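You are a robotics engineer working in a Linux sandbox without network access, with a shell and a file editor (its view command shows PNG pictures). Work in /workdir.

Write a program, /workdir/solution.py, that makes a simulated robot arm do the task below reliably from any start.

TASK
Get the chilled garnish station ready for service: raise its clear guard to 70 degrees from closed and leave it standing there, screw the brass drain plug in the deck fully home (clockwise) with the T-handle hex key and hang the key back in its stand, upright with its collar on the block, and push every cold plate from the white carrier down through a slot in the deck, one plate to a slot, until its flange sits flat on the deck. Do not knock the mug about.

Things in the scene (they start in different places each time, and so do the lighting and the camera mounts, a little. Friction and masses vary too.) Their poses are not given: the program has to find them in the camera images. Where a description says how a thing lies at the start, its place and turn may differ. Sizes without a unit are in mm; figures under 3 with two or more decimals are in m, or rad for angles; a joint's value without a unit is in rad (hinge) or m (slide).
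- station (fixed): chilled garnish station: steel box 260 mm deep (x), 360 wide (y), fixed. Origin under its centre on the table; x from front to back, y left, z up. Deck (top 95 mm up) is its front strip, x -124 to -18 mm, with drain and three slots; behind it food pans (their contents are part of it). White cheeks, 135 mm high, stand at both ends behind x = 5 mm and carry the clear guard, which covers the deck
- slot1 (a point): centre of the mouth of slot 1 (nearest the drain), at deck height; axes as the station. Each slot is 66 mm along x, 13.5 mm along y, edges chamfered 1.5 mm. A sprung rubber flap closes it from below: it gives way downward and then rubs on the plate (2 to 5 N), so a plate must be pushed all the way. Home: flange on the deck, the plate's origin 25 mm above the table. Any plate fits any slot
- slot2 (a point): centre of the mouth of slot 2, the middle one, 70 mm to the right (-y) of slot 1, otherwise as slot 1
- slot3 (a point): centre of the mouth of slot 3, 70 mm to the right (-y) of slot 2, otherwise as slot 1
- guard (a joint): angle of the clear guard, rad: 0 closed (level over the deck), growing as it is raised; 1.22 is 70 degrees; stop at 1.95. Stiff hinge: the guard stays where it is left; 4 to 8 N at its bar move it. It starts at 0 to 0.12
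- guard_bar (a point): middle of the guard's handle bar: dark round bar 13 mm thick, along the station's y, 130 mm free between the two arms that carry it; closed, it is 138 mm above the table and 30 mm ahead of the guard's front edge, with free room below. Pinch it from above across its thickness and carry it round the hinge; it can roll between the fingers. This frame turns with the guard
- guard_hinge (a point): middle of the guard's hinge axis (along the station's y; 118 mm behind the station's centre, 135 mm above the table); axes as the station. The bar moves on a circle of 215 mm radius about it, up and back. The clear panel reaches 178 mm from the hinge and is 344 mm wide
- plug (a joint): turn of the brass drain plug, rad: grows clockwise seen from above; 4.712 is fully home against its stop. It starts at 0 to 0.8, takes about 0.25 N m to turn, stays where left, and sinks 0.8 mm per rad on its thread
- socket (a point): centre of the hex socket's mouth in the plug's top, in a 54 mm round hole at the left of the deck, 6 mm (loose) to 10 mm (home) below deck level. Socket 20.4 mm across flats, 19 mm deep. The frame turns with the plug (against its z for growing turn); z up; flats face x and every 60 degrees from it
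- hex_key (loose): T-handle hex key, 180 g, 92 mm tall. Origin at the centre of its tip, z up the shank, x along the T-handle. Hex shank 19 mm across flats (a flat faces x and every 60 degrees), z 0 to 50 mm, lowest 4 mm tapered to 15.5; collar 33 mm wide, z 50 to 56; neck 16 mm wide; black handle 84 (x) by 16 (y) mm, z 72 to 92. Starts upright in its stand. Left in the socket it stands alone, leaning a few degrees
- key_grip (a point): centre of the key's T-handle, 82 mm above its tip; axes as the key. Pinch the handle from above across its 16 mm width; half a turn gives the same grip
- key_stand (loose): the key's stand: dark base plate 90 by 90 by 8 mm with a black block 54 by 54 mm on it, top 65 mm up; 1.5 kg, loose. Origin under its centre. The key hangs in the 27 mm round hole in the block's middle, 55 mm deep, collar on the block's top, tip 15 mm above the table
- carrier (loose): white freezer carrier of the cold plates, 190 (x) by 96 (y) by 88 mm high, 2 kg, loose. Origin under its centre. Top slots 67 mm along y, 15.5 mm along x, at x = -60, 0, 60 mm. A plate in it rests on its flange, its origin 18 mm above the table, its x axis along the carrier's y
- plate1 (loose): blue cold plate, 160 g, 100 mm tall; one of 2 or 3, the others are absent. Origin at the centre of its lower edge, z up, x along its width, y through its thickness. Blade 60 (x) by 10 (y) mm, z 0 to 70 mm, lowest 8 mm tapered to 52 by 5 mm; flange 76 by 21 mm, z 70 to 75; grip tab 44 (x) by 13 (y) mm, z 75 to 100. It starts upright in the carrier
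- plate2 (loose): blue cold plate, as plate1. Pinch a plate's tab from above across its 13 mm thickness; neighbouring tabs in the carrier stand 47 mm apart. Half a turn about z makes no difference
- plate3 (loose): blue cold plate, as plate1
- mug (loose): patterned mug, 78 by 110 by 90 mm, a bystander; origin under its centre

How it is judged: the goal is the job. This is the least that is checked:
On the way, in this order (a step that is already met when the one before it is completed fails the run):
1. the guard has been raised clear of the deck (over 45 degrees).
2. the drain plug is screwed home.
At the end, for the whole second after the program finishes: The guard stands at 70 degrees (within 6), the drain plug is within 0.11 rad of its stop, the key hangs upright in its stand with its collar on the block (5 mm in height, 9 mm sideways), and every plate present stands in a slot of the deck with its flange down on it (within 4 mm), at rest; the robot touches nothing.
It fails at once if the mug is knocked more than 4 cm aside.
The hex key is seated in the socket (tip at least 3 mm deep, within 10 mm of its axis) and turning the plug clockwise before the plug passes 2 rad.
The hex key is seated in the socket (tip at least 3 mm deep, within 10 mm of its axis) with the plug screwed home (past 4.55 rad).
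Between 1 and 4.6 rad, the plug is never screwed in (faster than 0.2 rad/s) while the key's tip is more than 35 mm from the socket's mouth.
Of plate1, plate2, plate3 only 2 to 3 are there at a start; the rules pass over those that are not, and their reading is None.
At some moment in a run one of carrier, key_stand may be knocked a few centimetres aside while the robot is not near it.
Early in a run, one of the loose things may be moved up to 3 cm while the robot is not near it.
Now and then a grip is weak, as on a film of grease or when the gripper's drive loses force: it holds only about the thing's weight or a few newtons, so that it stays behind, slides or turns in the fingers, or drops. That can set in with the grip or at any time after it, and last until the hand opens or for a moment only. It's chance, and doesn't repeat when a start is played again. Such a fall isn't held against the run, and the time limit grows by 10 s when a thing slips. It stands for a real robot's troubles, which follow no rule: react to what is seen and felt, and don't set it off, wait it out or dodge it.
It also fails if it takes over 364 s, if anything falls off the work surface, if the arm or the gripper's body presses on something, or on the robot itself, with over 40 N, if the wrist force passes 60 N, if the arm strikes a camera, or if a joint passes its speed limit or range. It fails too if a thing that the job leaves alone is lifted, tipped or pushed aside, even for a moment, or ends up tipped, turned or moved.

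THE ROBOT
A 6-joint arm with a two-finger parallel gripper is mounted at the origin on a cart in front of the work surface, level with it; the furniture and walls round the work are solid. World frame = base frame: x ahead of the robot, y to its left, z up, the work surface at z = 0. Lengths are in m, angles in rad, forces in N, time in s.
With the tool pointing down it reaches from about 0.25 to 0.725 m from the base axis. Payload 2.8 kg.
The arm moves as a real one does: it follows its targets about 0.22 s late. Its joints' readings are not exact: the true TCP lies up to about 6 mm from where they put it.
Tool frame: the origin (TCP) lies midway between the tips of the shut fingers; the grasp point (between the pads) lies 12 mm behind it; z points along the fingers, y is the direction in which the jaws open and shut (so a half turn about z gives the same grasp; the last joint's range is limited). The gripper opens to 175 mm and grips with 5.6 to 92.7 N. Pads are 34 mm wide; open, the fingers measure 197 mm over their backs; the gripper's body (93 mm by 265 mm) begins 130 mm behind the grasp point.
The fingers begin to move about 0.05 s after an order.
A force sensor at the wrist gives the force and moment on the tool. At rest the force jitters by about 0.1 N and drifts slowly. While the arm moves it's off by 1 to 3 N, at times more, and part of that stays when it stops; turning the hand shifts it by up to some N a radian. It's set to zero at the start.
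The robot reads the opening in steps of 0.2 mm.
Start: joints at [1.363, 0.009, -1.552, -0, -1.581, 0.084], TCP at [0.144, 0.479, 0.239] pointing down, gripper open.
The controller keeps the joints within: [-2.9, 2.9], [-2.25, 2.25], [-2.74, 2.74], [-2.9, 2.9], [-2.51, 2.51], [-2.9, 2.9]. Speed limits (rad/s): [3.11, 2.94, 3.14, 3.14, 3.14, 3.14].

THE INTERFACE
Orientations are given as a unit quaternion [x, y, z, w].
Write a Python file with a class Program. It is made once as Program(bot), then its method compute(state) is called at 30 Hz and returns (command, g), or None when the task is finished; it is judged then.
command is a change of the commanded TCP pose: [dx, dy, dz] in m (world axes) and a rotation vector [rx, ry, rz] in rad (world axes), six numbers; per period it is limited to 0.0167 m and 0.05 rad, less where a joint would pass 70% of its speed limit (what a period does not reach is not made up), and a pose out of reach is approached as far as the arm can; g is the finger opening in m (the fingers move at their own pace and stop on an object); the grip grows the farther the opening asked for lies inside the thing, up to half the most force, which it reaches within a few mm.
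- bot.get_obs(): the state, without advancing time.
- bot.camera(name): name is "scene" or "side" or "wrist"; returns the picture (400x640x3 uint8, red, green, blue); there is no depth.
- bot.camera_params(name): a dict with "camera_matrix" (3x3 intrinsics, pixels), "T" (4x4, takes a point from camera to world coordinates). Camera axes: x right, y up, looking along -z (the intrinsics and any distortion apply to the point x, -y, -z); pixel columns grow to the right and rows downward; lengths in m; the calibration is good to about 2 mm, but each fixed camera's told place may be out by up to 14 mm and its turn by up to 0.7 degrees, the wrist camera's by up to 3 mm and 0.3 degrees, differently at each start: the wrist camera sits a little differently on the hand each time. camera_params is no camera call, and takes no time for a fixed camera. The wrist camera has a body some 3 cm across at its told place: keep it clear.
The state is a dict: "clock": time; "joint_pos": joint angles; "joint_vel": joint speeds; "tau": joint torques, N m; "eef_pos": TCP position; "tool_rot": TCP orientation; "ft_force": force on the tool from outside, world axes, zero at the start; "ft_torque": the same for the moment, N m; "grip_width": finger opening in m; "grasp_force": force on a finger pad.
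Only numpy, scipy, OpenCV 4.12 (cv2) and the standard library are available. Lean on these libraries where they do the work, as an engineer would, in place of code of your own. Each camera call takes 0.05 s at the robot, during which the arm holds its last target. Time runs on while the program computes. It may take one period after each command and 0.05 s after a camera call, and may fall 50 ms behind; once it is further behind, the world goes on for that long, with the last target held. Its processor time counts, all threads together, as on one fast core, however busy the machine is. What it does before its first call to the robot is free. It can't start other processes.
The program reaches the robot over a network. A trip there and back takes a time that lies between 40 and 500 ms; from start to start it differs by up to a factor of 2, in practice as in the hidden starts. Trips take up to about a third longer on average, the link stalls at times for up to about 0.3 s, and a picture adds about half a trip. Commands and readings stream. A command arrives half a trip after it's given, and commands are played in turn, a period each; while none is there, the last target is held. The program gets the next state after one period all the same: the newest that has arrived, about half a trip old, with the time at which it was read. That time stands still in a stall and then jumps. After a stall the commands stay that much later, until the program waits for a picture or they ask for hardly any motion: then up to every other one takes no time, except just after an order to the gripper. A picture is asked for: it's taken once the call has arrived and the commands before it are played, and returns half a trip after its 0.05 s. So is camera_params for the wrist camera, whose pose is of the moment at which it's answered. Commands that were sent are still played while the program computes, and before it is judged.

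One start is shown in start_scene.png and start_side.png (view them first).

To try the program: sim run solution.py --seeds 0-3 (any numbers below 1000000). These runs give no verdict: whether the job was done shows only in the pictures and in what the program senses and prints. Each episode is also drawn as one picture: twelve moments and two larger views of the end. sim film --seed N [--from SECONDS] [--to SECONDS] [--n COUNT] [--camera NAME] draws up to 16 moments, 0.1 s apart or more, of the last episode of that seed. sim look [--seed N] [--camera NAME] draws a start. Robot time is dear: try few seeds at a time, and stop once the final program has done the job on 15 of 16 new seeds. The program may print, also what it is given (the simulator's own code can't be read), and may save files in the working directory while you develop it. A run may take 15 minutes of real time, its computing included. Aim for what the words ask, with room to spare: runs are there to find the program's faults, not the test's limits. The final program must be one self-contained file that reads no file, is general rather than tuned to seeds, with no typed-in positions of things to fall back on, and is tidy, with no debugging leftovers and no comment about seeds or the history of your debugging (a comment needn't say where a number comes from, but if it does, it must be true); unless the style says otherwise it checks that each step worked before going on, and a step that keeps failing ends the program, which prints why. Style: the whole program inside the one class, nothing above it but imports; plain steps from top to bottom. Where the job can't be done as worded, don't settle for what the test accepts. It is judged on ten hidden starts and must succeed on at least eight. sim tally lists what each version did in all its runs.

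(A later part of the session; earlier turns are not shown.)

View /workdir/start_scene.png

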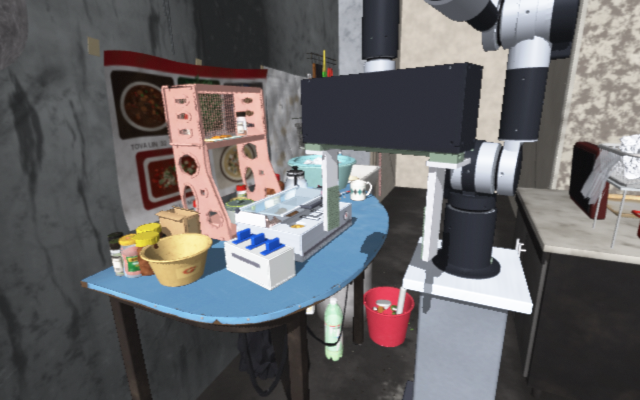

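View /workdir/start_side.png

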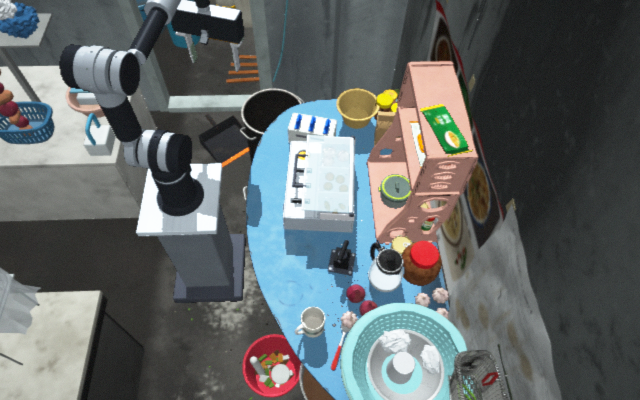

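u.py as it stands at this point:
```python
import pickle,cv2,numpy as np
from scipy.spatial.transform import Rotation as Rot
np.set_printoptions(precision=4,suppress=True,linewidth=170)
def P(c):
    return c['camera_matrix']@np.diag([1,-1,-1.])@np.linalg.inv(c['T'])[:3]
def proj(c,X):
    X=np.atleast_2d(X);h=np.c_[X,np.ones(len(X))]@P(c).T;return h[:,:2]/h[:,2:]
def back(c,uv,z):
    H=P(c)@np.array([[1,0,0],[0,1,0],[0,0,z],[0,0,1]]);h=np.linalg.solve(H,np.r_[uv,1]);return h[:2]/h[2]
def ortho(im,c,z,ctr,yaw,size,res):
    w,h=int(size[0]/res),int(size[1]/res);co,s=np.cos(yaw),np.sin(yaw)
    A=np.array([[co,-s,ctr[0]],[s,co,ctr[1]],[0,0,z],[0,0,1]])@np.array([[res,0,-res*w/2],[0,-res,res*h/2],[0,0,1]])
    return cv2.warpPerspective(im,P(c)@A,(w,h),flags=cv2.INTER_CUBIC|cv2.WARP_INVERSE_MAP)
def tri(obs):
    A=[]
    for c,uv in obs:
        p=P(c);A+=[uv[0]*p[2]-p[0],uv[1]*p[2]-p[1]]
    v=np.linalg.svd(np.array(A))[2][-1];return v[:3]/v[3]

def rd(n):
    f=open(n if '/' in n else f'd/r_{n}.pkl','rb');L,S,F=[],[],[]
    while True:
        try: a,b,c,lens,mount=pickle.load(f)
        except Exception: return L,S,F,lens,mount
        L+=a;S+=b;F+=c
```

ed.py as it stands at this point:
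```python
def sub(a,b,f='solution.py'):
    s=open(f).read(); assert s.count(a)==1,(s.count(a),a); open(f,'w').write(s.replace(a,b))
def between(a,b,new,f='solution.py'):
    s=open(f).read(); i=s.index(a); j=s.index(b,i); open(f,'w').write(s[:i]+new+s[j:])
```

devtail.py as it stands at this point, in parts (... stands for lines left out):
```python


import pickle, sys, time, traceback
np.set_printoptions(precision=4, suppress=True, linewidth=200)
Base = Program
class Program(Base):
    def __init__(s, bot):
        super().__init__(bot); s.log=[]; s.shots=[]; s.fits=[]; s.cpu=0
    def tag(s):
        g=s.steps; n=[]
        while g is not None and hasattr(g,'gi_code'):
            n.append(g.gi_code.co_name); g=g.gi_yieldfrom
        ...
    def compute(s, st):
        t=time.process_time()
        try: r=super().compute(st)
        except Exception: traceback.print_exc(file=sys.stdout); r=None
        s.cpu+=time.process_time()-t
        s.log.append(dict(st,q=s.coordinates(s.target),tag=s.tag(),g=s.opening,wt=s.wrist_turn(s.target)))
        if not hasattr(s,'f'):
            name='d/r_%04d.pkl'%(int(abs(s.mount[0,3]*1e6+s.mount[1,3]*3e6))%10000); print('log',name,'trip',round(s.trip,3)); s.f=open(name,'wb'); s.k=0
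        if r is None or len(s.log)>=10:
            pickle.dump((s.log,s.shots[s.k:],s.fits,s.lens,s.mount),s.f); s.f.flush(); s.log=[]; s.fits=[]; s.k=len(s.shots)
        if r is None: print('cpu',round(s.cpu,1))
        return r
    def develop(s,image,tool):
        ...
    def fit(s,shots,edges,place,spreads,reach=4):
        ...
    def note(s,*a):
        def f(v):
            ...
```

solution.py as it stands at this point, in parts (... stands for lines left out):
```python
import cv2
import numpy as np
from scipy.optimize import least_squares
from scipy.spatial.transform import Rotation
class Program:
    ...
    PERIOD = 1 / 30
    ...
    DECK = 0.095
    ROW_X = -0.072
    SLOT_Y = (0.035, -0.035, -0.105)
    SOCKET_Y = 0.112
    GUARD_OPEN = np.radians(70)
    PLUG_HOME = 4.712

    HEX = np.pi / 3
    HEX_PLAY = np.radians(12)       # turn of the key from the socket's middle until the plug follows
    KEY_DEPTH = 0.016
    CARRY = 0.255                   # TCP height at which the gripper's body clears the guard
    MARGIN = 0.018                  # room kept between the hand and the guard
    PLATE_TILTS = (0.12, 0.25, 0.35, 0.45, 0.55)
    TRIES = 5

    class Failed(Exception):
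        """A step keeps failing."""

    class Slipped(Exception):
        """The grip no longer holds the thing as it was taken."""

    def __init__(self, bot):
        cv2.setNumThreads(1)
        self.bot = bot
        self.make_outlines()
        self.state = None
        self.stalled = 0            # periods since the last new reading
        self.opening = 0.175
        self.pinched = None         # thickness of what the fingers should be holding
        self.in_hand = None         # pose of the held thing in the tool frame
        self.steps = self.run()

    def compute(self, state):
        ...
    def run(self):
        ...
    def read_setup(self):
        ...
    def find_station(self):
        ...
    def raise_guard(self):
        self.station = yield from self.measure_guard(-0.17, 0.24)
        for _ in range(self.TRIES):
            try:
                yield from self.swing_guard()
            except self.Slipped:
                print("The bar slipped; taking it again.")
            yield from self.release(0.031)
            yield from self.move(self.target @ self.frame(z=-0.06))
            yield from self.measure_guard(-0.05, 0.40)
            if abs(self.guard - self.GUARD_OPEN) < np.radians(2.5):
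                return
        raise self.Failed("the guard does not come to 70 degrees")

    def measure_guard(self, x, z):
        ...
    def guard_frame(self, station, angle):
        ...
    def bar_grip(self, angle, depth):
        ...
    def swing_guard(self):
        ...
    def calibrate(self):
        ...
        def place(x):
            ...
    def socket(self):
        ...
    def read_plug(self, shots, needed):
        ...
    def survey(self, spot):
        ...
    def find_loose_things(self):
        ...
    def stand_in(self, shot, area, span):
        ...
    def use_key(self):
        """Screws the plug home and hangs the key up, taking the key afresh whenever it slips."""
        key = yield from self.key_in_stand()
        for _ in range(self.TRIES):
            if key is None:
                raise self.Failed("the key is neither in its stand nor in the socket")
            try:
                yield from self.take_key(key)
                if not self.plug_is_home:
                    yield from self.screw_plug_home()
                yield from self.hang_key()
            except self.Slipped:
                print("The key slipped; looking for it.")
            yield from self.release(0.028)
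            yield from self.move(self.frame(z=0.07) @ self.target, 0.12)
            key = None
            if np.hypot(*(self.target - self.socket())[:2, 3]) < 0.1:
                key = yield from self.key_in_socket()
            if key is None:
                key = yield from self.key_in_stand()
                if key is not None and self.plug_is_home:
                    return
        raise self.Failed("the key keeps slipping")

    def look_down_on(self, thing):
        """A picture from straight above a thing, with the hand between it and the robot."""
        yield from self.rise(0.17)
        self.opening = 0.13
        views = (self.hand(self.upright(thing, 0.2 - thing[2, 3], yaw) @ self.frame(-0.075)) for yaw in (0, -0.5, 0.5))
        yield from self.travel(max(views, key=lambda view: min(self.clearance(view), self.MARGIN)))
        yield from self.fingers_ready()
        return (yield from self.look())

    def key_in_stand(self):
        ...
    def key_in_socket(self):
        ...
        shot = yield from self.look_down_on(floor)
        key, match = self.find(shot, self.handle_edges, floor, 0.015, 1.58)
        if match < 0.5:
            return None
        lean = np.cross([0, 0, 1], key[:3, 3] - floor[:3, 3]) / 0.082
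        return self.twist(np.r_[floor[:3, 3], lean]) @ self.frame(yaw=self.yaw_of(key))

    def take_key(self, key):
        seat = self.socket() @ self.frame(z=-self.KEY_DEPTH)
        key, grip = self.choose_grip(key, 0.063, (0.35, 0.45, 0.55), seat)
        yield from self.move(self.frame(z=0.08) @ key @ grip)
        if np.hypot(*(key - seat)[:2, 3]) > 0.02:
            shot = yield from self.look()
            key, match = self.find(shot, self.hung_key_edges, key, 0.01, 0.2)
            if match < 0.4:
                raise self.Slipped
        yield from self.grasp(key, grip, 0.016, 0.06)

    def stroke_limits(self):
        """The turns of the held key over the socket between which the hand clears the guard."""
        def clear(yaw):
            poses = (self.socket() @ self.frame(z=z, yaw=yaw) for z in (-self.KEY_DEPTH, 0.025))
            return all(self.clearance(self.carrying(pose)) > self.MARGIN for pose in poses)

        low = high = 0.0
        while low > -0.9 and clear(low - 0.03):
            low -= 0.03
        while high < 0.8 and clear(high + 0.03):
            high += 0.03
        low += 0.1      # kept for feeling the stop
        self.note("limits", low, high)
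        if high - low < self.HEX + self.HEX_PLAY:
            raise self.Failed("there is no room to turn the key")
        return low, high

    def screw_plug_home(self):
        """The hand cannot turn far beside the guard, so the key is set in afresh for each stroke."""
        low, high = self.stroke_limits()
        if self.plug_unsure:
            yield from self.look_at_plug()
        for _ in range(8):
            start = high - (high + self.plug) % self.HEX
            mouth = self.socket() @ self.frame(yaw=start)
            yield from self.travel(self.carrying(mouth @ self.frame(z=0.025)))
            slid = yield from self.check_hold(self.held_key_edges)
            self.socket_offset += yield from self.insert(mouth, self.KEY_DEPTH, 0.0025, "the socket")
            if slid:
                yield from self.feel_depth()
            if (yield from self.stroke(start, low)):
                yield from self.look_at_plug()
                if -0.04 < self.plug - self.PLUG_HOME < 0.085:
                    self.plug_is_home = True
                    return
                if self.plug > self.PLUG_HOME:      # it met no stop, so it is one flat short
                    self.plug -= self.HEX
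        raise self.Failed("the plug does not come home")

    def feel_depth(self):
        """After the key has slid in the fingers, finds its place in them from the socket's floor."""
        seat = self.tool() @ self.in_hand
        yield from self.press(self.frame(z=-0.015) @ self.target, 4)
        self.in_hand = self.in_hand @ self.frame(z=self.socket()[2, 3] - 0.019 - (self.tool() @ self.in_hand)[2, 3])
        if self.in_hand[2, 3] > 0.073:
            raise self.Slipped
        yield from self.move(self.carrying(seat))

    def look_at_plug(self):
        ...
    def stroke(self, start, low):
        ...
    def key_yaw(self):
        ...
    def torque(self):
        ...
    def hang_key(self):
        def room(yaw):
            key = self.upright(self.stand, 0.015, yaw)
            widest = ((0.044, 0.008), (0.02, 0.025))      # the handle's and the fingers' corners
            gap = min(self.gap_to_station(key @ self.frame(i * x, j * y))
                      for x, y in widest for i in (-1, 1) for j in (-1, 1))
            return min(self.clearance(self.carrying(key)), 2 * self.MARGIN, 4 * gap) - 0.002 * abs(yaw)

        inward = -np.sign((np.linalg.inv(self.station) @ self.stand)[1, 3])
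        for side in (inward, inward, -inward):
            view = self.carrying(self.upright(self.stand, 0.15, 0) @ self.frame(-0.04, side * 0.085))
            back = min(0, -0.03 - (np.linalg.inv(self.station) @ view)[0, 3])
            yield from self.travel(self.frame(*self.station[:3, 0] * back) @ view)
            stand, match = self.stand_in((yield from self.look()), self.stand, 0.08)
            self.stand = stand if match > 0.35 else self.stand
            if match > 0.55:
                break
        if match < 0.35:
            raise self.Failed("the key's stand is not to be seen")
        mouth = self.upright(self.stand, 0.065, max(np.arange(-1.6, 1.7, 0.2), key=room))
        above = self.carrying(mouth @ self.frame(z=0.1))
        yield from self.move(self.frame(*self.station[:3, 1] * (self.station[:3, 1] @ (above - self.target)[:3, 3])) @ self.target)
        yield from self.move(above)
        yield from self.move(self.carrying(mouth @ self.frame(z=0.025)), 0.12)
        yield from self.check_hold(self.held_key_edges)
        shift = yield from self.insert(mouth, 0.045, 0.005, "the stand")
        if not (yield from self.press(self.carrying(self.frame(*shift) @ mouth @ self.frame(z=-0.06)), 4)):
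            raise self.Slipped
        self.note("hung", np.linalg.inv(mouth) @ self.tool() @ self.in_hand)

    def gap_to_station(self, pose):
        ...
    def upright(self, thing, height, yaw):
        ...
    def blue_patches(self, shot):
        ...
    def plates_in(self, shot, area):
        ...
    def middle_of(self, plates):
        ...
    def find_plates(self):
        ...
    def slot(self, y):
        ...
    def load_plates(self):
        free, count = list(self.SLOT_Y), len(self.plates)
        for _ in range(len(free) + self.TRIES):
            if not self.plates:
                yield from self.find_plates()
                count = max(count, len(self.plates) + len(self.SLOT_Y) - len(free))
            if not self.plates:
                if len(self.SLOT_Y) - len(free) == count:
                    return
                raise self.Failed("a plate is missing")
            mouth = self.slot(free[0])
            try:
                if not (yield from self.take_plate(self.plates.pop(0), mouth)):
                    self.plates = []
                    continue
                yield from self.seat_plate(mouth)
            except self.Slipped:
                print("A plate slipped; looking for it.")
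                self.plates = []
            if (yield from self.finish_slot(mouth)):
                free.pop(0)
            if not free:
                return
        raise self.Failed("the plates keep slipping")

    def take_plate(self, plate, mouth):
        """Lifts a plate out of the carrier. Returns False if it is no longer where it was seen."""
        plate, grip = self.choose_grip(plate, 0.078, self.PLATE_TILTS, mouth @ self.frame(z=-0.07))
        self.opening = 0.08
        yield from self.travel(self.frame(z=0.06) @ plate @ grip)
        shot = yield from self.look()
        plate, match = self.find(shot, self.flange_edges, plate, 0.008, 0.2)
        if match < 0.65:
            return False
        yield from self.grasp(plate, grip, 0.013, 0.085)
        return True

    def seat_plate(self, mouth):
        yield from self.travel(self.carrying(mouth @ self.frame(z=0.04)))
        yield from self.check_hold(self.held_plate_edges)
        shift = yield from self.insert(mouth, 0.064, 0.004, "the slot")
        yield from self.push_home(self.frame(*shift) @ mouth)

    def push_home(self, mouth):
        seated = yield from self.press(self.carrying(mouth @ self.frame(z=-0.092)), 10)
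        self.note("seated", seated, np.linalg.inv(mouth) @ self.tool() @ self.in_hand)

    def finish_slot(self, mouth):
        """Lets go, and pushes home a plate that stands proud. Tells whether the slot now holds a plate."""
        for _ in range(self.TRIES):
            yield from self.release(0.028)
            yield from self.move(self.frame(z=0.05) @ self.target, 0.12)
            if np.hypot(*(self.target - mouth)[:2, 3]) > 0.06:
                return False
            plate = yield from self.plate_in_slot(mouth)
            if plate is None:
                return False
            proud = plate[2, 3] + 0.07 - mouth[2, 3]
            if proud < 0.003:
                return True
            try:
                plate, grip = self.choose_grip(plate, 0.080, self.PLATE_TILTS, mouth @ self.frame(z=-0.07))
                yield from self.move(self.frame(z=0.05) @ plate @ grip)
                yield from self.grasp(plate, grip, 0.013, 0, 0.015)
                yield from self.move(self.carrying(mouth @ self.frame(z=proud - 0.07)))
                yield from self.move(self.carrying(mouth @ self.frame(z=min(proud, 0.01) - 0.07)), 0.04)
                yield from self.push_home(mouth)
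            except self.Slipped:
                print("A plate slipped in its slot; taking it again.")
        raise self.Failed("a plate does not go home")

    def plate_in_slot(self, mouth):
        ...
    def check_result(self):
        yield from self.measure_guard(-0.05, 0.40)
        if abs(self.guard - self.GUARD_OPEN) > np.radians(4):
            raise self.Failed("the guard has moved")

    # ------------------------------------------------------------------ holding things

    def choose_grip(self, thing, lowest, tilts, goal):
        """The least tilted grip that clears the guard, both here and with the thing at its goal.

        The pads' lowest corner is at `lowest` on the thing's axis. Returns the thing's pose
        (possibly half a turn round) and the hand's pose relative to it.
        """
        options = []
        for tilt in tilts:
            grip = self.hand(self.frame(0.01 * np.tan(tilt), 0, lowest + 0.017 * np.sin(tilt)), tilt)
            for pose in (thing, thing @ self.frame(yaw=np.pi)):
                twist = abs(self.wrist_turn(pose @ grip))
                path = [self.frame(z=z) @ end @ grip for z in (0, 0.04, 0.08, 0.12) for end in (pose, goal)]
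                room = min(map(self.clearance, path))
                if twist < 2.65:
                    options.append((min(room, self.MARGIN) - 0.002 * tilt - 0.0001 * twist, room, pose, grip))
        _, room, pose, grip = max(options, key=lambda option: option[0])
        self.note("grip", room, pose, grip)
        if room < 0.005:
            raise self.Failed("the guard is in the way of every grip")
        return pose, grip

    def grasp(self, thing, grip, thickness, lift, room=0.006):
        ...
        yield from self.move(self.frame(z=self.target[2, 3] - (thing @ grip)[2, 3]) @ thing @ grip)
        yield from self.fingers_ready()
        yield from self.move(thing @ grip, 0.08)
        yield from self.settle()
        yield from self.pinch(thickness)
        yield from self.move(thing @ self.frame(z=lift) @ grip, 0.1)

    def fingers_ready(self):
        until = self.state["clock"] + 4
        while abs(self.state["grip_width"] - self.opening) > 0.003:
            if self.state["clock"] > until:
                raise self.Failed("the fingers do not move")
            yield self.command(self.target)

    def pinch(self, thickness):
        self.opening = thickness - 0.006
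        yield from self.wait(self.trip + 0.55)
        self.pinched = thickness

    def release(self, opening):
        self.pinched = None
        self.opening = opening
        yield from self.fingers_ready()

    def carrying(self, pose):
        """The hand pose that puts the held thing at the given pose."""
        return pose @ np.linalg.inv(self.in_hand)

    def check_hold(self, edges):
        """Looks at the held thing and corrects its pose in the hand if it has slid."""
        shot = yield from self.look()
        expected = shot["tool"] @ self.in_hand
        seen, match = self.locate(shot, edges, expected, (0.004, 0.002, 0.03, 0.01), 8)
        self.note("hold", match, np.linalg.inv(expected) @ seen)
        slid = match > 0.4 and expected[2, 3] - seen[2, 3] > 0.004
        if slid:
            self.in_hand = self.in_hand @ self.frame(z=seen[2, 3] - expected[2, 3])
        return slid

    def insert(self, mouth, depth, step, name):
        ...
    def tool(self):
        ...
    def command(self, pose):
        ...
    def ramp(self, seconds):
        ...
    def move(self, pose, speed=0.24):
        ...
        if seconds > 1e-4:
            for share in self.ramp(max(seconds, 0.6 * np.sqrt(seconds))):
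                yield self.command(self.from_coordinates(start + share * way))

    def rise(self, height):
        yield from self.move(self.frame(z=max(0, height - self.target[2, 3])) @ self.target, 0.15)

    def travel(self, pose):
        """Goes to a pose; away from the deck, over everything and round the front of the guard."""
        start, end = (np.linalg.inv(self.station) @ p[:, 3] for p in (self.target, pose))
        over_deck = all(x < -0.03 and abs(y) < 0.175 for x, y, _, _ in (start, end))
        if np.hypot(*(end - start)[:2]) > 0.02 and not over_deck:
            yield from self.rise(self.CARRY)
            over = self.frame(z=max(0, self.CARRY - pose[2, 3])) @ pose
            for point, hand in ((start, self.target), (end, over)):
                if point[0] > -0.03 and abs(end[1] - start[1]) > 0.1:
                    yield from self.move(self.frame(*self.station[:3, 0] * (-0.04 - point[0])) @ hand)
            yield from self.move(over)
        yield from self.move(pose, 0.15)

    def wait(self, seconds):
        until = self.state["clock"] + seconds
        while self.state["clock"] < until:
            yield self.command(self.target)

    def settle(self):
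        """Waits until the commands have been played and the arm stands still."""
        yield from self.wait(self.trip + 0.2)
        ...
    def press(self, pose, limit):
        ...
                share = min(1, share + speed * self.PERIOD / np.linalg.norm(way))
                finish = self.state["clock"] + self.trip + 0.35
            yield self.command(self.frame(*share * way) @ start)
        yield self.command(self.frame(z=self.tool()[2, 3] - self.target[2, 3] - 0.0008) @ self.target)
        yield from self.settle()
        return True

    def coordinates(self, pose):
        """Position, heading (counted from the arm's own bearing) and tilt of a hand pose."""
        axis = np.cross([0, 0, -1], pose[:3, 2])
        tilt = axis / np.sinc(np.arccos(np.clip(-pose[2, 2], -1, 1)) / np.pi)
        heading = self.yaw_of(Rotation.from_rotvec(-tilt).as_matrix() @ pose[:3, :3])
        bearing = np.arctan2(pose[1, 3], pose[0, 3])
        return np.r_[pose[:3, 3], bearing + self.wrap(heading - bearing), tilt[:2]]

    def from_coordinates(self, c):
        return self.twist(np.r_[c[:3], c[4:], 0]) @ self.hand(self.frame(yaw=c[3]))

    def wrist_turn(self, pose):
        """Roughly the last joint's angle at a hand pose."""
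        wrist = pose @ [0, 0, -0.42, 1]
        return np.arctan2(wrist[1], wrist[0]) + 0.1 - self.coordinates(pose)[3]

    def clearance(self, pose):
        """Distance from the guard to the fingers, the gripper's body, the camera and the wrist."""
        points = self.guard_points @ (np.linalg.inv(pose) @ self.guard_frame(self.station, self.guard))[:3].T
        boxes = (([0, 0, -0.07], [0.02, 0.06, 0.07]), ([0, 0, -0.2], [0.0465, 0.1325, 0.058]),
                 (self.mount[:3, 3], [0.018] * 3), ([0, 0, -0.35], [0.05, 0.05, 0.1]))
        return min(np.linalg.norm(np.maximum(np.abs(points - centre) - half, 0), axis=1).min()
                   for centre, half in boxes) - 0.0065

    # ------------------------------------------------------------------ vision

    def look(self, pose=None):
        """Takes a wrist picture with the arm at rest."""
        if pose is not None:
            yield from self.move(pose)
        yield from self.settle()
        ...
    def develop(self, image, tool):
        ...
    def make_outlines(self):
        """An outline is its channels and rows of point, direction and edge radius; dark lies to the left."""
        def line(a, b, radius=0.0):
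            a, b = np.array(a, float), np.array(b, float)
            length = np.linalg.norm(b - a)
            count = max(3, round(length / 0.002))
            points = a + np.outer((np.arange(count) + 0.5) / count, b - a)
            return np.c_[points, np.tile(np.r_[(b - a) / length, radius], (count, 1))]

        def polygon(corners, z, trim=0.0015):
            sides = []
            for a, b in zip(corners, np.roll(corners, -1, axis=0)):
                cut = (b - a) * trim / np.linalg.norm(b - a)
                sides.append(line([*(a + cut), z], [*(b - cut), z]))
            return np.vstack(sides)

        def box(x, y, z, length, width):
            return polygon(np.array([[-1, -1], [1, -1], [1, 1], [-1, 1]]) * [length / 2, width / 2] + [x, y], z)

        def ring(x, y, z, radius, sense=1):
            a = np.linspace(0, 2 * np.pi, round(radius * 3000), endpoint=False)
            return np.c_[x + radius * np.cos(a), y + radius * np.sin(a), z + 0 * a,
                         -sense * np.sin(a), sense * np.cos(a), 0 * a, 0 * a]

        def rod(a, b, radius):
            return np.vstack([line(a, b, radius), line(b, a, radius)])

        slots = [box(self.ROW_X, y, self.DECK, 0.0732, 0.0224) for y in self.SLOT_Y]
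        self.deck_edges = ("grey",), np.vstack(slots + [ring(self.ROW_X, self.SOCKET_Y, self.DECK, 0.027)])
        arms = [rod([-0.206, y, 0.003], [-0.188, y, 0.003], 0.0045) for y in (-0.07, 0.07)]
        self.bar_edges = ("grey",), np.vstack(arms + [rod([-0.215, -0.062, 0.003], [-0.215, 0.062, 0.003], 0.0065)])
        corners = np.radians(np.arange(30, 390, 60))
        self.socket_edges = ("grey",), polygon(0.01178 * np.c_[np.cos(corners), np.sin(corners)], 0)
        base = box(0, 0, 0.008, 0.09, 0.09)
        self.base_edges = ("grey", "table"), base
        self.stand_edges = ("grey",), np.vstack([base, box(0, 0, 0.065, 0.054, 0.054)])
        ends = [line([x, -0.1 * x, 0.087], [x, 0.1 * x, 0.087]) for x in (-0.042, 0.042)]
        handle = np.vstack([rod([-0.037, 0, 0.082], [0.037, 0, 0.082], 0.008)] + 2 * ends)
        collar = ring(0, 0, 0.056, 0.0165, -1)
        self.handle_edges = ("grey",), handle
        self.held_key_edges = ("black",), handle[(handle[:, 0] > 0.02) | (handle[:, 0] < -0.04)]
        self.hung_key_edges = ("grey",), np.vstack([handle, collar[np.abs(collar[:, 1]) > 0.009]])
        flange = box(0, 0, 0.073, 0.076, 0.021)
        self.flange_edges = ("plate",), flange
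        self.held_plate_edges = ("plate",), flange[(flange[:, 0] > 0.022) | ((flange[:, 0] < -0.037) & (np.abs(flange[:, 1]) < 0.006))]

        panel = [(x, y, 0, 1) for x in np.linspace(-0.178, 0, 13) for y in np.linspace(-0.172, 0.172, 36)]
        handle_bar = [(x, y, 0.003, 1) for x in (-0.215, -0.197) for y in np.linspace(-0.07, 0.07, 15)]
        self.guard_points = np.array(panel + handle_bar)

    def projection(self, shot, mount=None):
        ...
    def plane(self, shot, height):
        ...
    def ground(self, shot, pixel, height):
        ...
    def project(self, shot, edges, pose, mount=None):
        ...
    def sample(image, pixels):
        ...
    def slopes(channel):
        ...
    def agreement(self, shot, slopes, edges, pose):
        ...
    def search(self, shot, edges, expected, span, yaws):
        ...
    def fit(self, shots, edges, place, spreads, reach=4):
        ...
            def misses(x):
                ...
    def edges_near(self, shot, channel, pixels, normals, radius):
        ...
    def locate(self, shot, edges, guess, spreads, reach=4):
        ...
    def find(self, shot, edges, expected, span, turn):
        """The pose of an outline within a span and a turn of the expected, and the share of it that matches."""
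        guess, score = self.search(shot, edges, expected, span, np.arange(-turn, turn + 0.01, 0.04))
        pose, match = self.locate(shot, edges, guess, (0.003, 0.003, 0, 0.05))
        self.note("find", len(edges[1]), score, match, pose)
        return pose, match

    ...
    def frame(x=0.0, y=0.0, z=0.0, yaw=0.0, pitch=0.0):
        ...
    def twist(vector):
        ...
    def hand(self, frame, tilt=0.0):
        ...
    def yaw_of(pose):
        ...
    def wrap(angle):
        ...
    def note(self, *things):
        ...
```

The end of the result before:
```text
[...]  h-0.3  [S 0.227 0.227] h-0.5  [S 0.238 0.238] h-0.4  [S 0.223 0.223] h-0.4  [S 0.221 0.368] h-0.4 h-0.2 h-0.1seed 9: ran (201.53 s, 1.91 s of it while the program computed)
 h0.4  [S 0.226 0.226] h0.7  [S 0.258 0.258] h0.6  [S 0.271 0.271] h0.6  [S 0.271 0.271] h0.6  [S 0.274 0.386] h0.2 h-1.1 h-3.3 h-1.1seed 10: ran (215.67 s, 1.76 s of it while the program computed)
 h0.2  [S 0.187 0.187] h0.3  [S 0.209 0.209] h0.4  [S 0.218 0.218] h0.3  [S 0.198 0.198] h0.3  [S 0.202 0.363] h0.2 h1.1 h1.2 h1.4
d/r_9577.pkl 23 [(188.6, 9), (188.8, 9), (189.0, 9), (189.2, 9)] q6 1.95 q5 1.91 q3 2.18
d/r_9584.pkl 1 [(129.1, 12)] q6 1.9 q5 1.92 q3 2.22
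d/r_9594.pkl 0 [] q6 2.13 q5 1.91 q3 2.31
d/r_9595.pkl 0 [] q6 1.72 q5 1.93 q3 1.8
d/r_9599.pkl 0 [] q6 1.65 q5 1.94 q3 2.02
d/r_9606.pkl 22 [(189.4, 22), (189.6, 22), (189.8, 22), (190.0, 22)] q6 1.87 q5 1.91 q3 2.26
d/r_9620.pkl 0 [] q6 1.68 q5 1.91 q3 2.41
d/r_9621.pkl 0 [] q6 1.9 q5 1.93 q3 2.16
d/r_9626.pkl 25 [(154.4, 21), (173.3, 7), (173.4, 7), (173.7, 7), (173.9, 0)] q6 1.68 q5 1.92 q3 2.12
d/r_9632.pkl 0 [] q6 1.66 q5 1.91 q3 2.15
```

```bash
cd /workdir; python3 - <<'E'
from u import *
for n,a,b in (('9584',128.9,129.5),('9626',154.2,154.8),('9606',188.9,190.6)):
    L=rd(n)[0]
    t0=max(s['clock'] for s in L if s['clock']<a+.3 and 'pinch' in s['tag'] and s['grasp_force']<1)
    print(n,'grip at',round(t0,1),[(round(s['clock'],2),round(s['eef_pos'][2]*1e3),round(s['grasp_force'])) for s in L if a<s['clock']<b][::2])
E
cat > mc.py <<'E'
from u import *
import solution,collections
p=solution.Program(None);L,S,F,p.lens,p.mount=rd('9595');p.guard=1.22;p.socket_offset=np.zeros(3);p.plug=.4
rng=np.random.default_rng(0);C=collections.Counter();bad=[]
for i in range(700):
    p.station=p.frame(rng.uniform(.5,.61),rng.uniform(-.11,.07),-.003,rng.uniform(-.15,.15))
    side=rng.choice([-1,1]);o=p.frame(rng.uniform(.41,.64),rng.uniform(.24,.40) if side>0 else -rng.uniform(.26,.43),-.003,rng.uniform(-3.14,3.14))
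    if p.gap_to_station(o)>.045:
        try: k,g=p.choose_grip(o@p.frame(z=.015),.063,(.35,.45,.55),p.socket()@p.frame(z=-.016));C['key ok']+=1
        except p.Failed: C['key bad']+=1
    if o[0,3]<.61 and min(p.gap_to_station(o@p.frame(a,b)) for a in(-.095,.095) for b in (-.048,.048))>.005:
        ok=True
        for x in(-.06,0,.06):
            pl=o@p.frame(x,0,.018,np.pi/2)
            try: p.choose_grip(pl,.078,p.PLATE_TILTS,p.slot(.035)@p.frame(z=-.07))
            except p.Failed: ok=False;r=np.linalg.inv(p.station)@pl;bad.append(np.r_[r[:2,3]*1e3,np.degrees(p.yaw_of(r))%180].round())
        C['plates',ok]+=1
print(C);print(np.array(bad)[:30])
E
python3 mc.py
```

```bash
cd /workdir; cat > kin.py <<'E'
from u import *
import glob
from scipy.optimize import least_squares
L=[s for f in glob.glob('d/r_9*.pkl') for s in rd(f)[0][::40]]
q=np.array([s['joint_pos'] for s in L]);P_=np.array([s['eef_pos'] for s in L]);R=Rot.from_quat([s['tool_rot'] for s in L])
r=lambda ax,a:Rot.from_euler(ax,a)
import itertools
for s2,s3,s4,s5,s6 in itertools.product((1,-1),repeat=5):
    R1=r('z',q[:,0]);R2=R1*r('y',s2*q[:,1]);R3=R2*r('y',s3*q[:,2]);R4=R3*r('z',s4*q[:,3]);R5=R4*r('y',s5*q[:,4]);R6=R5*r('z',s6*q[:,5])
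    E=R6.inv()*R
    if (E*E[0].inv()).magnitude().max()<.02:
        print(s2,s3,s4,s5,s6,E[0].as_matrix().round(2))
        A=np.concatenate([x.as_matrix() for x in (R1,R2,R3,R4,R5,R6)],2)
        for keep in ([0,1,2,3,5,6,8,10,11,12,14],[1,2,5,8,10,14]):
            B=A[:,:,keep].reshape(-1,len(keep));x=np.linalg.lstsq(B,P_.ravel(),rcond=None)[0];print(dict(zip(keep,x.round(4))),np.abs(B@x-P_.ravel()).max())
E
python3 kin.py
```

```text
9584 grip at 127.6 [(128.91, 115, 46), (128.93, 117, 46), (128.99, 127, 46), (129.11, 145, 12), (129.15, 151, 46), (129.22, 160, 46), (129.31, 170, 46), (129.38, 174, 46), (129.44, 178, 46), (129.48, 180, 46)]
9626 grip at 152.4 [(154.23, 182, 46), (154.29, 188, 46), (154.36, 198, 21), (154.42, 209, 12), (154.47, 221, 46), (154.55, 234, 46), (154.62, 245, 46), (154.68, 249, 46), (154.74, 251, 46)]
9606 grip at 188.9 [(188.93, 96, 35), (189.03, 96, 46), (189.09, 96, 46), (189.16, 96, 24), (189.19, 96, 23), (189.21, 96, 22), (189.33, 96, 22), (189.39, 96, 22), (189.46, 96, 22), (189.54, 96, 22), (189.61, 96, 22), (189.68, 96, 22), (189.75, 96, 22), (189.82, 96, 22), (189.88, 96, 22), (189.95, 96, 22), (190.02, 97, 22), (190.06, 100, 22), (190.12, 107, 46), (190.18, 113, 46), (190.24, 123, 46), (190.32, 136, 46), (190.42, 149, 46), (190.48, 158, 46), (190.54, 165, 46)]
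Counter({'key ok': 617, ('plates', True): 489, 'key bad': 30, ('plates', False): 20})
[[ -20.  271.   53.]
 [   2. -298.  127.]
 [  25. -265.  145.]
 [  77. -293.  167.]
 [  79.  308.    4.]
 [  83.  248.    4.]
 [  80. -289.  142.]
 [  11.  273.   35.]
 [  57.  286.   19.]
 [  26.  315.   33.]
 [  77. -234.   10.]
 [  41. -276.  138.]
 [   3. -258.  133.]
 [ -12. -271.  131.]
 [ -15.  310.   51.]
 [  89.  270.    1.]
 [  66.  248.   55.]
 [  16.  282.   55.]
 [  89. -290.    1.]
 [  88. -230.    1.]
 [  37.  292.   52.]
 [  84.  255.   52.]
 [  43. -318.  141.]
 [  80. -271.  141.]
 [  55.  274.   11.]]
```

```text
1 -1 1 -1 1 [[-1. -0. -0.]
 [ 0. -1.  0.]
 [-0.  0.  1.]]
{0: np.float64(-0.0), 1: np.float64(0.0087), 2: np.float64(0.289), 3: np.float64(-0.0), 5: np.float64(0.3514), 6: np.float64(0.0), 8: np.float64(0.2476), 10: np.float64(-0.0504), 11: np.float64(0.2476), 12: np.float64(0.0), 14: np.float64(0.4069)} 8.881784197001252e-16
{1: np.float64(0.0087), 2: np.float64(0.289), 5: np.float64(0.3514), 8: np.float64(0.4953), 10: np.float64(-0.0504), 14: np.float64(0.4069)} 8.881784197001252e-16
```

```bash
cd /workdir; python3 - <<'E'
from ed import *
sub("    PLATE_TILTS = (0.12, 0.25, 0.35, 0.45, 0.55)\n","""    KEY_TILTS = (0.35, 0.45, 0.25, 0.55, 0.7, -0.15, -0.3, -0.45)               # leans of the hand, best first
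    PLATE_TILTS = (0.12, 0.25, 0.35, 0.45, 0.55, 0.7, -0.12, -0.25, -0.35)
    FIRM = 30                       # N on a pad; a sound grip gives about 46
    JOINT_LIMITS = np.array([2.9, 2.25, 2.74, 2.9, 2.51, 2.9])
""")
between("    class Slipped","    def __init__",'''    class Regrip(Exception):
        """The thing in hand has to be let go, found and taken afresh."""

''')
sub('''            except self.Slipped:
                print("The bar slipped; taking it again.")''','''            except self.Regrip as reason:
                print("Guard:", reason)''')
sub('''            except self.Slipped:
                print("The key slipped; looking for it.")''','''            except self.Regrip as reason:
                print("Key:", reason)''')
sub('''            except self.Slipped:
                print("A plate slipped; looking for it.")''','''            except self.Regrip as reason:
                print("Plate:", reason)''')
sub('''            except self.Slipped:
                print("A plate slipped in its slot; taking it again.")''','''            except self.Regrip as reason:
                print("Plate:", reason)''')
sub('''            self.pinched = None
            raise self.Slipped''','''            self.pinched = None
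            raise self.Regrip("it slipped from the fingers")''')
between("    def take_key(self","    def screw_plug_home",'''    def take_key(self, key):
        key, grip = self.choose_grip(key, 0.063, self.KEY_TILTS, self.seats())
        yield from self.move(self.frame(z=0.08) @ key @ grip)
        if self.gap_to_station(key) > 0:
            key, match = self.find((yield from self.look()), self.hung_key_edges, key, 0.01, 0.2)
            if match < 0.4:
                raise self.Regrip("it is no longer where it was seen")
        yield from self.grasp(key, grip, 0.016)
        yield from self.lift(0.15 if self.gap_to_station(key) > 0 else 0.045)

    def seats(self):
        """The six poses in which the key fits the socket."""
        return [self.socket() @ self.frame(z=-self.KEY_DEPTH, yaw=i * self.HEX - self.plug) for i in range(6)]

    def stroke_limits(self):
        """The turns of the held key over the socket between which the hand has room."""
        def clear(yaw):
            poses = (self.socket() @ self.frame(z=z, yaw=yaw) for z in (-self.KEY_DEPTH, 0.025))
            return all(self.room(self.carrying(pose)) >= self.MARGIN for pose in poses)

        low = high = 0.0
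        while low > -0.9 and clear(low - 0.03):
            low -= 0.03
        while high < 0.8 and clear(high + 0.03):
            high += 0.03
        self.note("limits", low, high)
        return low + 0.12, high     # some room is kept for feeling the stop

    def park_key(self):
        """Stands the key in the socket, its handle as nearly across the deck as there is room for."""
        seat = max(self.seats(), key=lambda seat: self.room(self.carrying(seat))
                   + 0.005 * abs(seat[:3, 0] @ self.station[:3, 0]))
        mouth = seat @ self.frame(z=self.KEY_DEPTH)
        yield from self.travel(self.carrying(mouth @ self.frame(z=0.025)))
        yield from self.check_hold(self.held_key_edges)
        yield from self.insert(mouth, self.KEY_DEPTH, 0.0025, "the socket")

''')
sub('''        low, high = self.stroke_limits()
''','''        low, high = self.stroke_limits()
        if high - low < self.HEX + self.HEX_PLAY:
            yield from self.park_key()
            raise self.Regrip("this grip leaves no room to turn it")
''')
sub("-0.04 < self.plug - self.PLUG_HOME","-0.05 < self.plug - self.PLUG_HOME")
sub('''        if self.in_hand[2, 3] > 0.073:
            raise self.Slipped''','''        if np.linalg.inv(self.in_hand)[2, 3] > 0.079:
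            raise self.Regrip("it has slid to the fingertips")''')
sub("return min(self.clearance(self.carrying(key)), 2 * self.MARGIN, 4 * gap) - 0.002 * abs(yaw)","return min(self.room(self.carrying(key)), 3 * gap) - 0.002 * abs(yaw)")
sub("        def room(yaw):","        def merit(yaw):")
sub("key=room))","key=merit))")
sub('''self.frame(z=-0.06)), 4)):
            raise self.Slipped''','''self.frame(z=-0.06)), 4)):
            raise self.Regrip("its collar did not meet the block")''')
sub("max(views, key=lambda view: min(self.clearance(view), self.MARGIN))","max(views, key=self.room)")
sub('''                if not (yield from self.take_plate(self.plates.pop(0), mouth)):
                    self.plates = []
                    continue
''','''                yield from self.take_plate(self.plates.pop(0), mouth)
''')
between("    def take_plate(","    def push_home",'''    def take_plate(self, plate, mouth):
        plate, grip = self.choose_grip(plate, 0.078, self.PLATE_TILTS, [mouth @ self.frame(z=-0.03)])
        yield from self.rise(0.17)
        self.opening = 0.08
        yield from self.travel(self.frame(z=0.06) @ plate @ grip)
        plate, match = self.find((yield from self.look()), self.flange_edges, plate, 0.008, 0.2)
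        if match < 0.6:
            raise self.Regrip("it is no longer where it was seen")
        yield from self.grasp(plate, grip, 0.013)
        yield from self.lift(0.15)

    def seat_plate(self, mouth):
        """Pushes the held plate home, or only part of the way if the hand has no room to go lower."""
        yield from self.travel(self.carrying(mouth @ self.frame(z=0.03)))
        yield from self.check_hold(self.held_plate_edges)
        roomy = self.room(self.carrying(mouth @ self.frame(z=-0.07))) > 0.6 * self.MARGIN
        shift = yield from self.insert(mouth, 0.064 if roomy else 0.03, 0.004, "the slot")
        if roomy:
            yield from self.push_home(self.frame(*shift) @ mouth)

''')
sub("self.PLATE_TILTS, mouth @ self.frame(z=-0.07))","self.PLATE_TILTS, [mouth @ self.frame(z=-0.07)])")
sub("self.grasp(plate, grip, 0.013, 0, 0.015)","self.grasp(plate, grip, 0.013, 0.015)")
between("    def choose_grip(","    def fingers_ready",'''    def choose_grip(self, thing, lowest, tilts, goals):
        """The first of the tilts that has room, both here and with the thing at one of its goals.

        The pads' lowest corner is at the height `lowest` on the thing. Returns the thing's pose
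        (possibly half a turn round) and the hand's pose relative to it.
        """
        def room_above(hand):
            return min(self.room(self.frame(z=z) @ hand) for z in (0, 0.03, 0.06, 0.09, 0.15))

        options = []
        for rank, tilt in enumerate(tilts):
            grip = self.hand(self.frame(0.012 * np.tan(tilt), 0, lowest + 0.017 * abs(np.sin(tilt))), tilt)
            there = max(room_above(goal @ grip) for goal in goals)
            for pose in (thing, thing @ self.frame(yaw=np.pi)):
                room = min(room_above(pose @ grip), there)
                options.append((room - 0.0006 * rank - 0.0001 * abs(self.joints(pose @ grip)[5]), room, pose, grip))
            if max(option[1] for option in options) >= self.MARGIN:
                break
        _, room, pose, grip = max(options, key=lambda option: option[0])
        self.note("grip", room, pose, grip)
        if room < 0.005:
            raise self.Failed("the guard is in the way of every grip")
        return pose, grip

    def grasp(self, thing, grip, thickness, gap=0.006):
        """From above a thing: narrows the fingers to leave a gap on each side, goes down and pinches."""
        self.opening = thickness + 2 * gap
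        self.in_hand = np.linalg.inv(grip)
        yield from self.move(self.frame(z=self.target[2, 3] - (thing @ grip)[2, 3]) @ thing @ grip)
        yield from self.fingers_ready()
        yield from self.move(thing @ grip, 0.08)
        yield from self.settle()
        yield from self.pinch(thickness)

    def lift(self, height):
        """Lifts the held thing straight up; sets it back if the grip has gone weak on the way."""
        start = self.target
        yield from self.move(self.frame(z=height) @ start, 0.11)
        if self.state["grasp_force"] < self.FIRM:
            yield from self.move(self.frame(z=0.015) @ start, 0.08)
            yield from self.press(start, 4)
            raise self.Regrip("the grip went weak")

''')
between("    def pinch(self","    def release",'''    def pinch(self, thickness):
        """Closes the fingers on a thing, afresh if the grip feels weak."""
        gap = self.opening
        for _ in range(3):
            self.opening = thickness - 0.006
            yield from self.wait(self.trip + 0.5)
            if self.state["grasp_force"] > self.FIRM:
                self.pinched = thickness
                return
            print("The grip feels weak; closing again.")
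            yield from self.release(gap)
        raise self.Regrip("the fingers get no firm grip")

''')
sub("slid = match > 0.4 and","slid = match > 0.7 and")
between("    def travel(self","    def wait(",'''    def travel(self, pose):
        """Goes to a pose; away from the deck, over everything and round the front of the guard."""
        start, end = (np.linalg.inv(self.station) @ p[:, 3] for p in (self.target, pose))
        over_deck = all(x < -0.03 and abs(y) < 0.175 for x, y, _, _ in (start, end))
        if np.hypot(*(end - start)[:2]) > 0.02 and not over_deck:
            yield from self.rise(self.CARRY - 0.01)
            first, last = self.coordinates(self.target), self.coordinates(pose)
            last[2] = max(last[2], self.CARRY)
            for point, share in ((start, 0.25), (end, 0.75)):
                if point[0] > -0.03 and abs(end[1] - start[1]) > 0.1:
                    corner = (self.station @ [-0.05, point[1], self.CARRY, 1])[:3]
                    yield from self.move(self.from_coordinates(np.r_[corner, (first + share * (last - first))[3:]]))
            yield from self.move(self.from_coordinates(last))
        yield from self.move(pose, 0.15)

''')
between("    def coordinates(self","    def from_coordinates",'''    def coordinates(self, pose):
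        """Position, heading (unwrapped as the last joint is) and tilt of a hand pose."""
        tilt = np.cross([0, 0, -1], pose[:3, 2]) / np.sinc(np.arccos(np.clip(-pose[2, 2], -1, 1)) / np.pi)
        heading = self.yaw_of(Rotation.from_rotvec(-tilt).as_matrix() @ pose[:3, :3])
        joints = self.joints(pose)
        near = joints[0] - joints[5]
        return np.r_[pose[:3, 3], near + self.wrap(heading - near), tilt[:2]]

''')
between("    def wrist_turn(","    # ------------------------------------------------------------------ vision",'''    def joints(self, pose):
        """The joint angles at a hand pose, elbow up. The lengths were fitted to the arm's own readings."""
        upper, fore = 0.3514, 0.4953
        wrist = (pose @ [0, 0, -0.4069, 1])[:3] - [0, 0, 0.289]
        sideways = np.array([-wrist[1], wrist[0], 0]) / np.hypot(*wrist[:2])
        for _ in range(3):
            x, y, z = wrist + 0.0504 * sideways
            base = np.arctan2(y, x) - np.arcsin(0.0087 / np.hypot(x, y))
            bend = np.arccos(np.clip((x * x + y * y + z * z - upper ** 2 - fore ** 2) / (2 * upper * fore), -1, 1))
            shoulder = np.arctan2(np.hypot(x, y), z) - np.arctan2(fore * np.sin(bend), upper + fore * np.cos(bend))
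            forearm = self.frame(yaw=base, pitch=shoulder + bend)[:3, :3]
            roll, pitch, turn = Rotation.from_matrix(forearm.T @ pose[:3, :3] * [-1, -1, 1]).as_euler("ZYZ")
            sideways = forearm @ [-np.sin(roll), np.cos(roll), 0]
        return np.array([base, shoulder, -bend, roll, -pitch, turn])

    def room(self, pose):
        """Distance, up to the margin, from the guard to the hand at a pose; negative near a joint's limit."""
        if np.any(np.abs(self.joints(pose)) > self.JOINT_LIMITS - 0.14):
            return -1.0
        points = self.guard_points @ (np.linalg.inv(pose) @ self.guard_frame(self.station, self.guard))[:3].T
        fingers, body = ([0, 0, -0.07], [0.02, 0.055, 0.07]), ([0, 0, -0.2], [0.0465, 0.1325, 0.058])
        camera, wrist = (self.mount[:3, 3], [0.018] * 3), ([0, 0, -0.35], [0.05, 0.05, 0.1])
        distance = min(np.linalg.norm(np.maximum(np.abs(points - centre) - half, 0), axis=1).min()
                       for centre, half in (fingers, body, camera, wrist))
        return min(distance - 0.0065, self.MARGIN)

''')
sub("flange = box(0, 0, 0.073,","flange = box(0, 0, 0.0745,")
sub("slid = match > 0.7 and expected[2, 3] - seen[2, 3] > 0.004","slid = match > 0.7 and expected[2, 3] - seen[2, 3] > 0.0045")
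sub("pose, match = self.locate(shot, edges, guess, (0.003, 0.003, 0, 0.05))","pose, match = self.locate(shot, edges, guess, (0.003, 0.003, 0, 0.5))")
sub("def line(a, b, radius=0.0):","def line(a, b, radius=0.0, spacing=0.002):")
sub("round(length / 0.002)","round(length / spacing)")
sub("def polygon(corners, z, trim=0.0015):","def polygon(corners, z, trim=0.0015, spacing=0.002):")
sub("[*(b - cut), z]))","[*(b - cut), z], 0, spacing))")
sub("np.sin(corners)], 0)","np.sin(corners)], 0, 0.001, 0.0007)")
sub(",wt=s.wrist_turn(s.target)","",'devtail.py')
E
cat > mc.py <<'E'
from u import *
import solution,collections
p=solution.Program(None);L,S,F,p.lens,p.mount=rd('9595');p.guard=1.22;p.socket_offset=np.zeros(3);p.plug=.4
e=[]
for s in rd('9577')[0][::50]:
    p.state=s;e.append(np.abs(p.joints(p.tool())-s['joint_pos']).max())
print('ik err',max(e))
p.state={'grip_width':0};p.MARGIN=.018
def follow(g):
    r=1;lim=0;pq=p.joints(p.target);sp=0
    for i,c in enumerate(g):
        q=p.joints(p.target);sp=max(sp,abs(q-pq).max()*30);pq=q;lim=max(lim,(abs(q)-p.JOINT_LIMITS).max()+1)
        if i%3==0:
            J=p.JOINT_LIMITS;p.JOINT_LIMITS=J+9;r=min(r,p.room(p.target));p.JOINT_LIMITS=J
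    return r,lim-1,sp
rng=np.random.default_rng(0);C=collections.Counter();bad=[]
def trip(name,pick,goal):
    p.target=p.frame(z=.15)@pick;a=follow(p.travel(goal));p.target=p.hand(p.slot(-.035)@p.frame(-.075,0,.115));b=follow(p.travel(p.frame(z=.06)@pick))
    for w,x in (('to',a),('back',b)):
        if x[0]<.008 or x[1]>-.02 or x[2]>2.05: C[name,w,'path']+=1;print(name,w,np.round(x,3),(np.linalg.inv(p.station)@pick)[:3,3],p.coordinates(pick)[3:])
for i in range(500):
    p.station=p.frame(rng.uniform(.5,.61),rng.uniform(-.11,.07),-.003,rng.uniform(-.15,.15));p.plug=rng.uniform(0,.8)
    side=rng.choice([-1,1]);o=p.frame(rng.uniform(.41,.64),rng.uniform(.24,.40) if side>0 else -rng.uniform(.26,.43),-.003,rng.uniform(-3.14,3.14))
    if p.gap_to_station(o)>.045:
        try:
            k,g=p.choose_grip(o@p.frame(z=.015),.063,p.KEY_TILTS,p.seats());p.in_hand=np.linalg.inv(g);lo,hi=p.stroke_limits()
            ok=hi-lo>=p.HEX+p.HEX_PLAY;C['key',round(np.arcsin(g[2,0]),2),bool(ok)]+=1
            seat=p.socket()@p.frame(yaw=hi-(hi+p.plug)%p.HEX) if ok else max(p.seats(),key=lambda s:p.room(p.carrying(s))+.005*abs(s[:3,0]@p.station[:3,0]))@p.frame(z=.016)
            trip('key',k@g,seat@p.frame(z=.025)@g)
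        except p.Failed: C['key bad']+=1
    if o[0,3]<.61 and min(p.gap_to_station(o@p.frame(a,b)) for a in(-.095,.095) for b in (-.048,.048))>.005:
        for x in(-.06,.06):
            pl=o@p.frame(x,0,.018,np.pi/2);m=p.slot(rng.choice(p.SLOT_Y))
            try:
                k,g=p.choose_grip(pl,.078,p.PLATE_TILTS,[m@p.frame(z=-.03)]);C['plate',round(np.arcsin(g[2,0]),2),bool(p.room(m@p.frame(z=-.07)@g)>.011)]+=1;trip('plate',k@g,m@p.frame(z=.03)@g)
            except p.Failed: C['plate bad']+=1;r=np.linalg.inv(p.station)@pl;bad.append(np.r_[r[:2,3]*1e3,np.degrees(p.yaw_of(r))%180].round())
for k,v in sorted(C.items(),key=str):print(k,v)
print(np.array(bad)[:30])
E
python3 mc.py | tail -70
cat > t4.py <<'E'
from u import *
import solution,glob
p=solution.Program(None)
for f in glob.glob('d/r_9*.pkl'):
    L,S,F,p.lens,_=rd(f);o=[]
    st=[x[3] for x in F if x[0]==5 and len(x[1])==351][-1]
    for k,px,m,pose in F:
        if len(px)==24 and m>.7 and (k>5 or f[4:8] not in('9594','9632')):
            p.mount=S[6][3];sh=p.develop(S[k][0],S[k][1]);s,mm=p.find(sh,p.socket_edges,pose,.003,.2);o.append((k,round(float(-p.yaw_of(np.linalg.inv(st)@s)%p.HEX),3),round(float(mm),2)))
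    print(f,o)
E
python3 t4.py
```

```text
plate back [ 0.018 -0.484  5.445] [ 0.0869 -0.3554  0.098 ] [ 0.9199  0.0955 -0.0727]
key to [ 0.012 -0.158  5.76 ] [0.0953 0.2492 0.0854] [3.0987 0.0193 0.4496]
key back [ 0.013 -0.147  6.17 ] [0.0953 0.2492 0.0854] [3.0987 0.0193 0.4496]
key to [ 0.018 -0.369  4.892] [ 0.101  -0.3344  0.0805] [-0.3683  0.054   0.1399]
key back [ 0.018 -0.354  6.308] [ 0.101  -0.3344  0.0805] [-0.3683  0.054   0.1399]
plate to [ 0.018 -0.527  7.157] [ 0.1582 -0.3577  0.098 ] [-1.9391 -0.112   0.0432]
plate back [ 0.018 -0.516  5.83 ] [ 0.1582 -0.3577  0.098 ] [-1.9391 -0.112   0.0432]
plate to [ 0.018 -0.528  4.816] [ 0.0448 -0.4984  0.098 ] [-1.9035 -0.1134  0.0392]
plate back [ 0.018 -0.515  3.691] [ 0.0448 -0.4984  0.098 ] [-1.9035 -0.1134  0.0392]
key back [ 0.002 -0.636  1.606] [ 0.0036 -0.2544  0.089 ] [-0.7549 -0.4796 -0.5099]
key to [ 0.018 -0.355  3.399] [0.1089 0.3087 0.0805] [ 0.6585 -0.0918  0.1186]
key back [ 0.018 -0.343  6.641] [0.1089 0.3087 0.0805] [ 0.6585 -0.0918  0.1186]
key to [ 0.018 -0.158  4.541] [0.0673 0.306  0.0854] [-2.2256 -0.3569  0.2741]
key back [ 0.018 -0.148  6.142] [0.0673 0.306  0.0854] [-2.2256 -0.3569  0.2741]
key to [ 0.018 -0.251  4.972] [0.0923 0.234  0.0838] [-2.0339 -0.3131  0.1563]
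key back [ 0.018 -0.239  4.977] [0.0923 0.234  0.0838] [-2.0339 -0.3131  0.1563]
key to [ 0.018 -0.505  2.716] [0.0503 0.292  0.089 ] [ 0.2579  0.1785 -0.6769]
key to [ 0.018 -0.148  7.992] [ 0.0652 -0.2707  0.0854] [2.3758 0.3119 0.3244]
key back [ 0.018 -0.138  5.743] [ 0.0652 -0.2707  0.0854] [2.3758 0.3119 0.3244]
key to [ 0.018 -0.317  5.212] [0.0548 0.3093 0.0838] [-1.7291 -0.3456  0.0552]
key back [ 0.018 -0.3    6.875] [0.0548 0.3093 0.0838] [-1.7291 -0.3456  0.0552]
key to [ 0.018 -0.133  6.58 ] [ 0.0877 -0.2533  0.0854] [-0.3333  0.1472  0.4252]
key back [ 0.017 -0.123  9.406] [ 0.0877 -0.2533  0.0854] [-0.3333  0.1472  0.4252]
key to [ 0.018 -0.284  5.973] [-0.0033  0.2964  0.0838] [-1.8606 -0.3354  0.1   ]
key back [ 0.018 -0.274  4.838] [-0.0033  0.2964  0.0838] [-1.8606 -0.3354  0.1   ]
plate to [ 0.018 -0.382  3.539] [ 0.0395 -0.2754  0.098 ] [-0.6946  0.0768  0.0922]
plate back [ 0.018 -0.371  5.755] [ 0.0395 -0.2754  0.098 ] [-0.6946  0.0768  0.0922]
key to [ 0.018 -0.259  7.006] [ 0.0875 -0.3207  0.0838] [1.9244 0.3283 0.1212]
key back [ 0.018 -0.242  7.587] [ 0.0875 -0.3207  0.0838] [1.9244 0.3283 0.1212]
key to [ 0.018 -0.29   4.347] [ 0.0473 -0.3123  0.0838] [1.7614 0.3437 0.0663]
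key back [ 0.018 -0.279  3.841] [ 0.0473 -0.3123  0.0838] [1.7614 0.3437 0.0663]
key to [ 0.015 -0.253  5.589] [ 0.044  -0.2283  0.0838] [2.041  0.312  0.1586]
key back [ 0.013 -0.243  5.569] [ 0.044  -0.2283  0.0838] [2.041  0.312  0.1586]
key back [ 0.017 -0.34   3.004] [ 0.115  -0.2535  0.0805] [-0.3431  0.0505  0.1413]
plate to [ 0.018 -0.22   6.958] [ 0.0155 -0.2616  0.1018] [2.2153 0.2798 0.2103]
plate back [ 0.018 -0.208  5.348] [ 0.0155 -0.2616  0.1018] [2.2153 0.2798 0.2103]
key back [ 0.018 -0.309  2.649] [0.0605 0.3233 0.083 ] [ 0.4678 -0.1353  0.2678]
key to [ 0.018 -0.239  4.546] [0.0786 0.3184 0.083 ] [ 0.1657 -0.0495  0.2959]
key back [ 0.018 -0.228  6.368] [0.0786 0.3184 0.083 ] [ 0.1657 -0.0495  0.2959]
key bad 2
plate bad 8
('key', 'back', 'path') 25
('key', 'to', 'path') 24
('key', np.float64(-0.15), False) 11
('key', np.float64(-0.3), False) 2
('key', np.float64(-0.45), False) 2
('key', np.float64(0.25), True) 3
('key', np.float64(0.35), True) 429
('key', np.float64(0.45), True) 6
('key', np.float64(0.55), True) 2
('key', np.float64(0.7), False) 1
('key', np.float64(0.7), True) 5
('plate', 'back', 'path') 7
('plate', 'to', 'path') 7
('plate', np.float64(-0.12), False) 2
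('plate', np.float64(-0.25), False) 1
('plate', np.float64(0.12), True) 654
('plate', np.float64(0.25), True) 6
('plate', np.float64(0.35), True) 7
('plate', np.float64(0.45), True) 5
('plate', np.float64(0.55), True) 4
('plate', np.float64(0.7), True) 3
[[  30. -262.  146.]
 [  24. -268.  140.]
 [  37. -292.  155.]
 [  60. -275.  164.]
 [  55.  243.   31.]
 [ -18.  280.   47.]
 [   1.  252.   48.]
 [  -4.  259.   42.]]
d/r_9577.pkl [(3, 0.163, 0.94), (4, 0.161, 1.0), (5, 0.154, 1.0), (15, 0.506, 1.0)]
d/r_9626.pkl [(3, 0.05, 0.93), (4, 0.064, 1.0), (5, 0.031, 0.9), (16, 0.518, 1.0)]
d/r_9584.pkl [(3, 0.335, 0.94), (4, 0.318, 1.0), (5, 0.31, 0.95), (14, 0.525, 1.0)]
d/r_9620.pkl [(3, 0.176, 0.92), (4, 0.152, 1.0), (5, 0.154, 0.98), (15, 0.528, 1.0)]
d/r_9606.pkl [(3, 0.167, 0.92), (15, 0.522, 0.95)]
d/r_9594.pkl [(14, 0.523, 1.0)]
d/r_9621.pkl [(3, 0.301, 0.92), (4, 0.289, 1.0), (5, 0.293, 1.0), (14, 0.517, 1.0)]
d/r_9595.pkl [(3, 0.238, 0.94), (4, 0.222, 1.0), (5, 0.213, 1.0)]
d/r_9599.pkl [(3, 0.112, 0.89), (4, 0.134, 0.8), (5, 0.113, 0.85), (15, 0.533, 1.0)]
d/r_9632.pkl [(14, 0.524, 1.0)]
```

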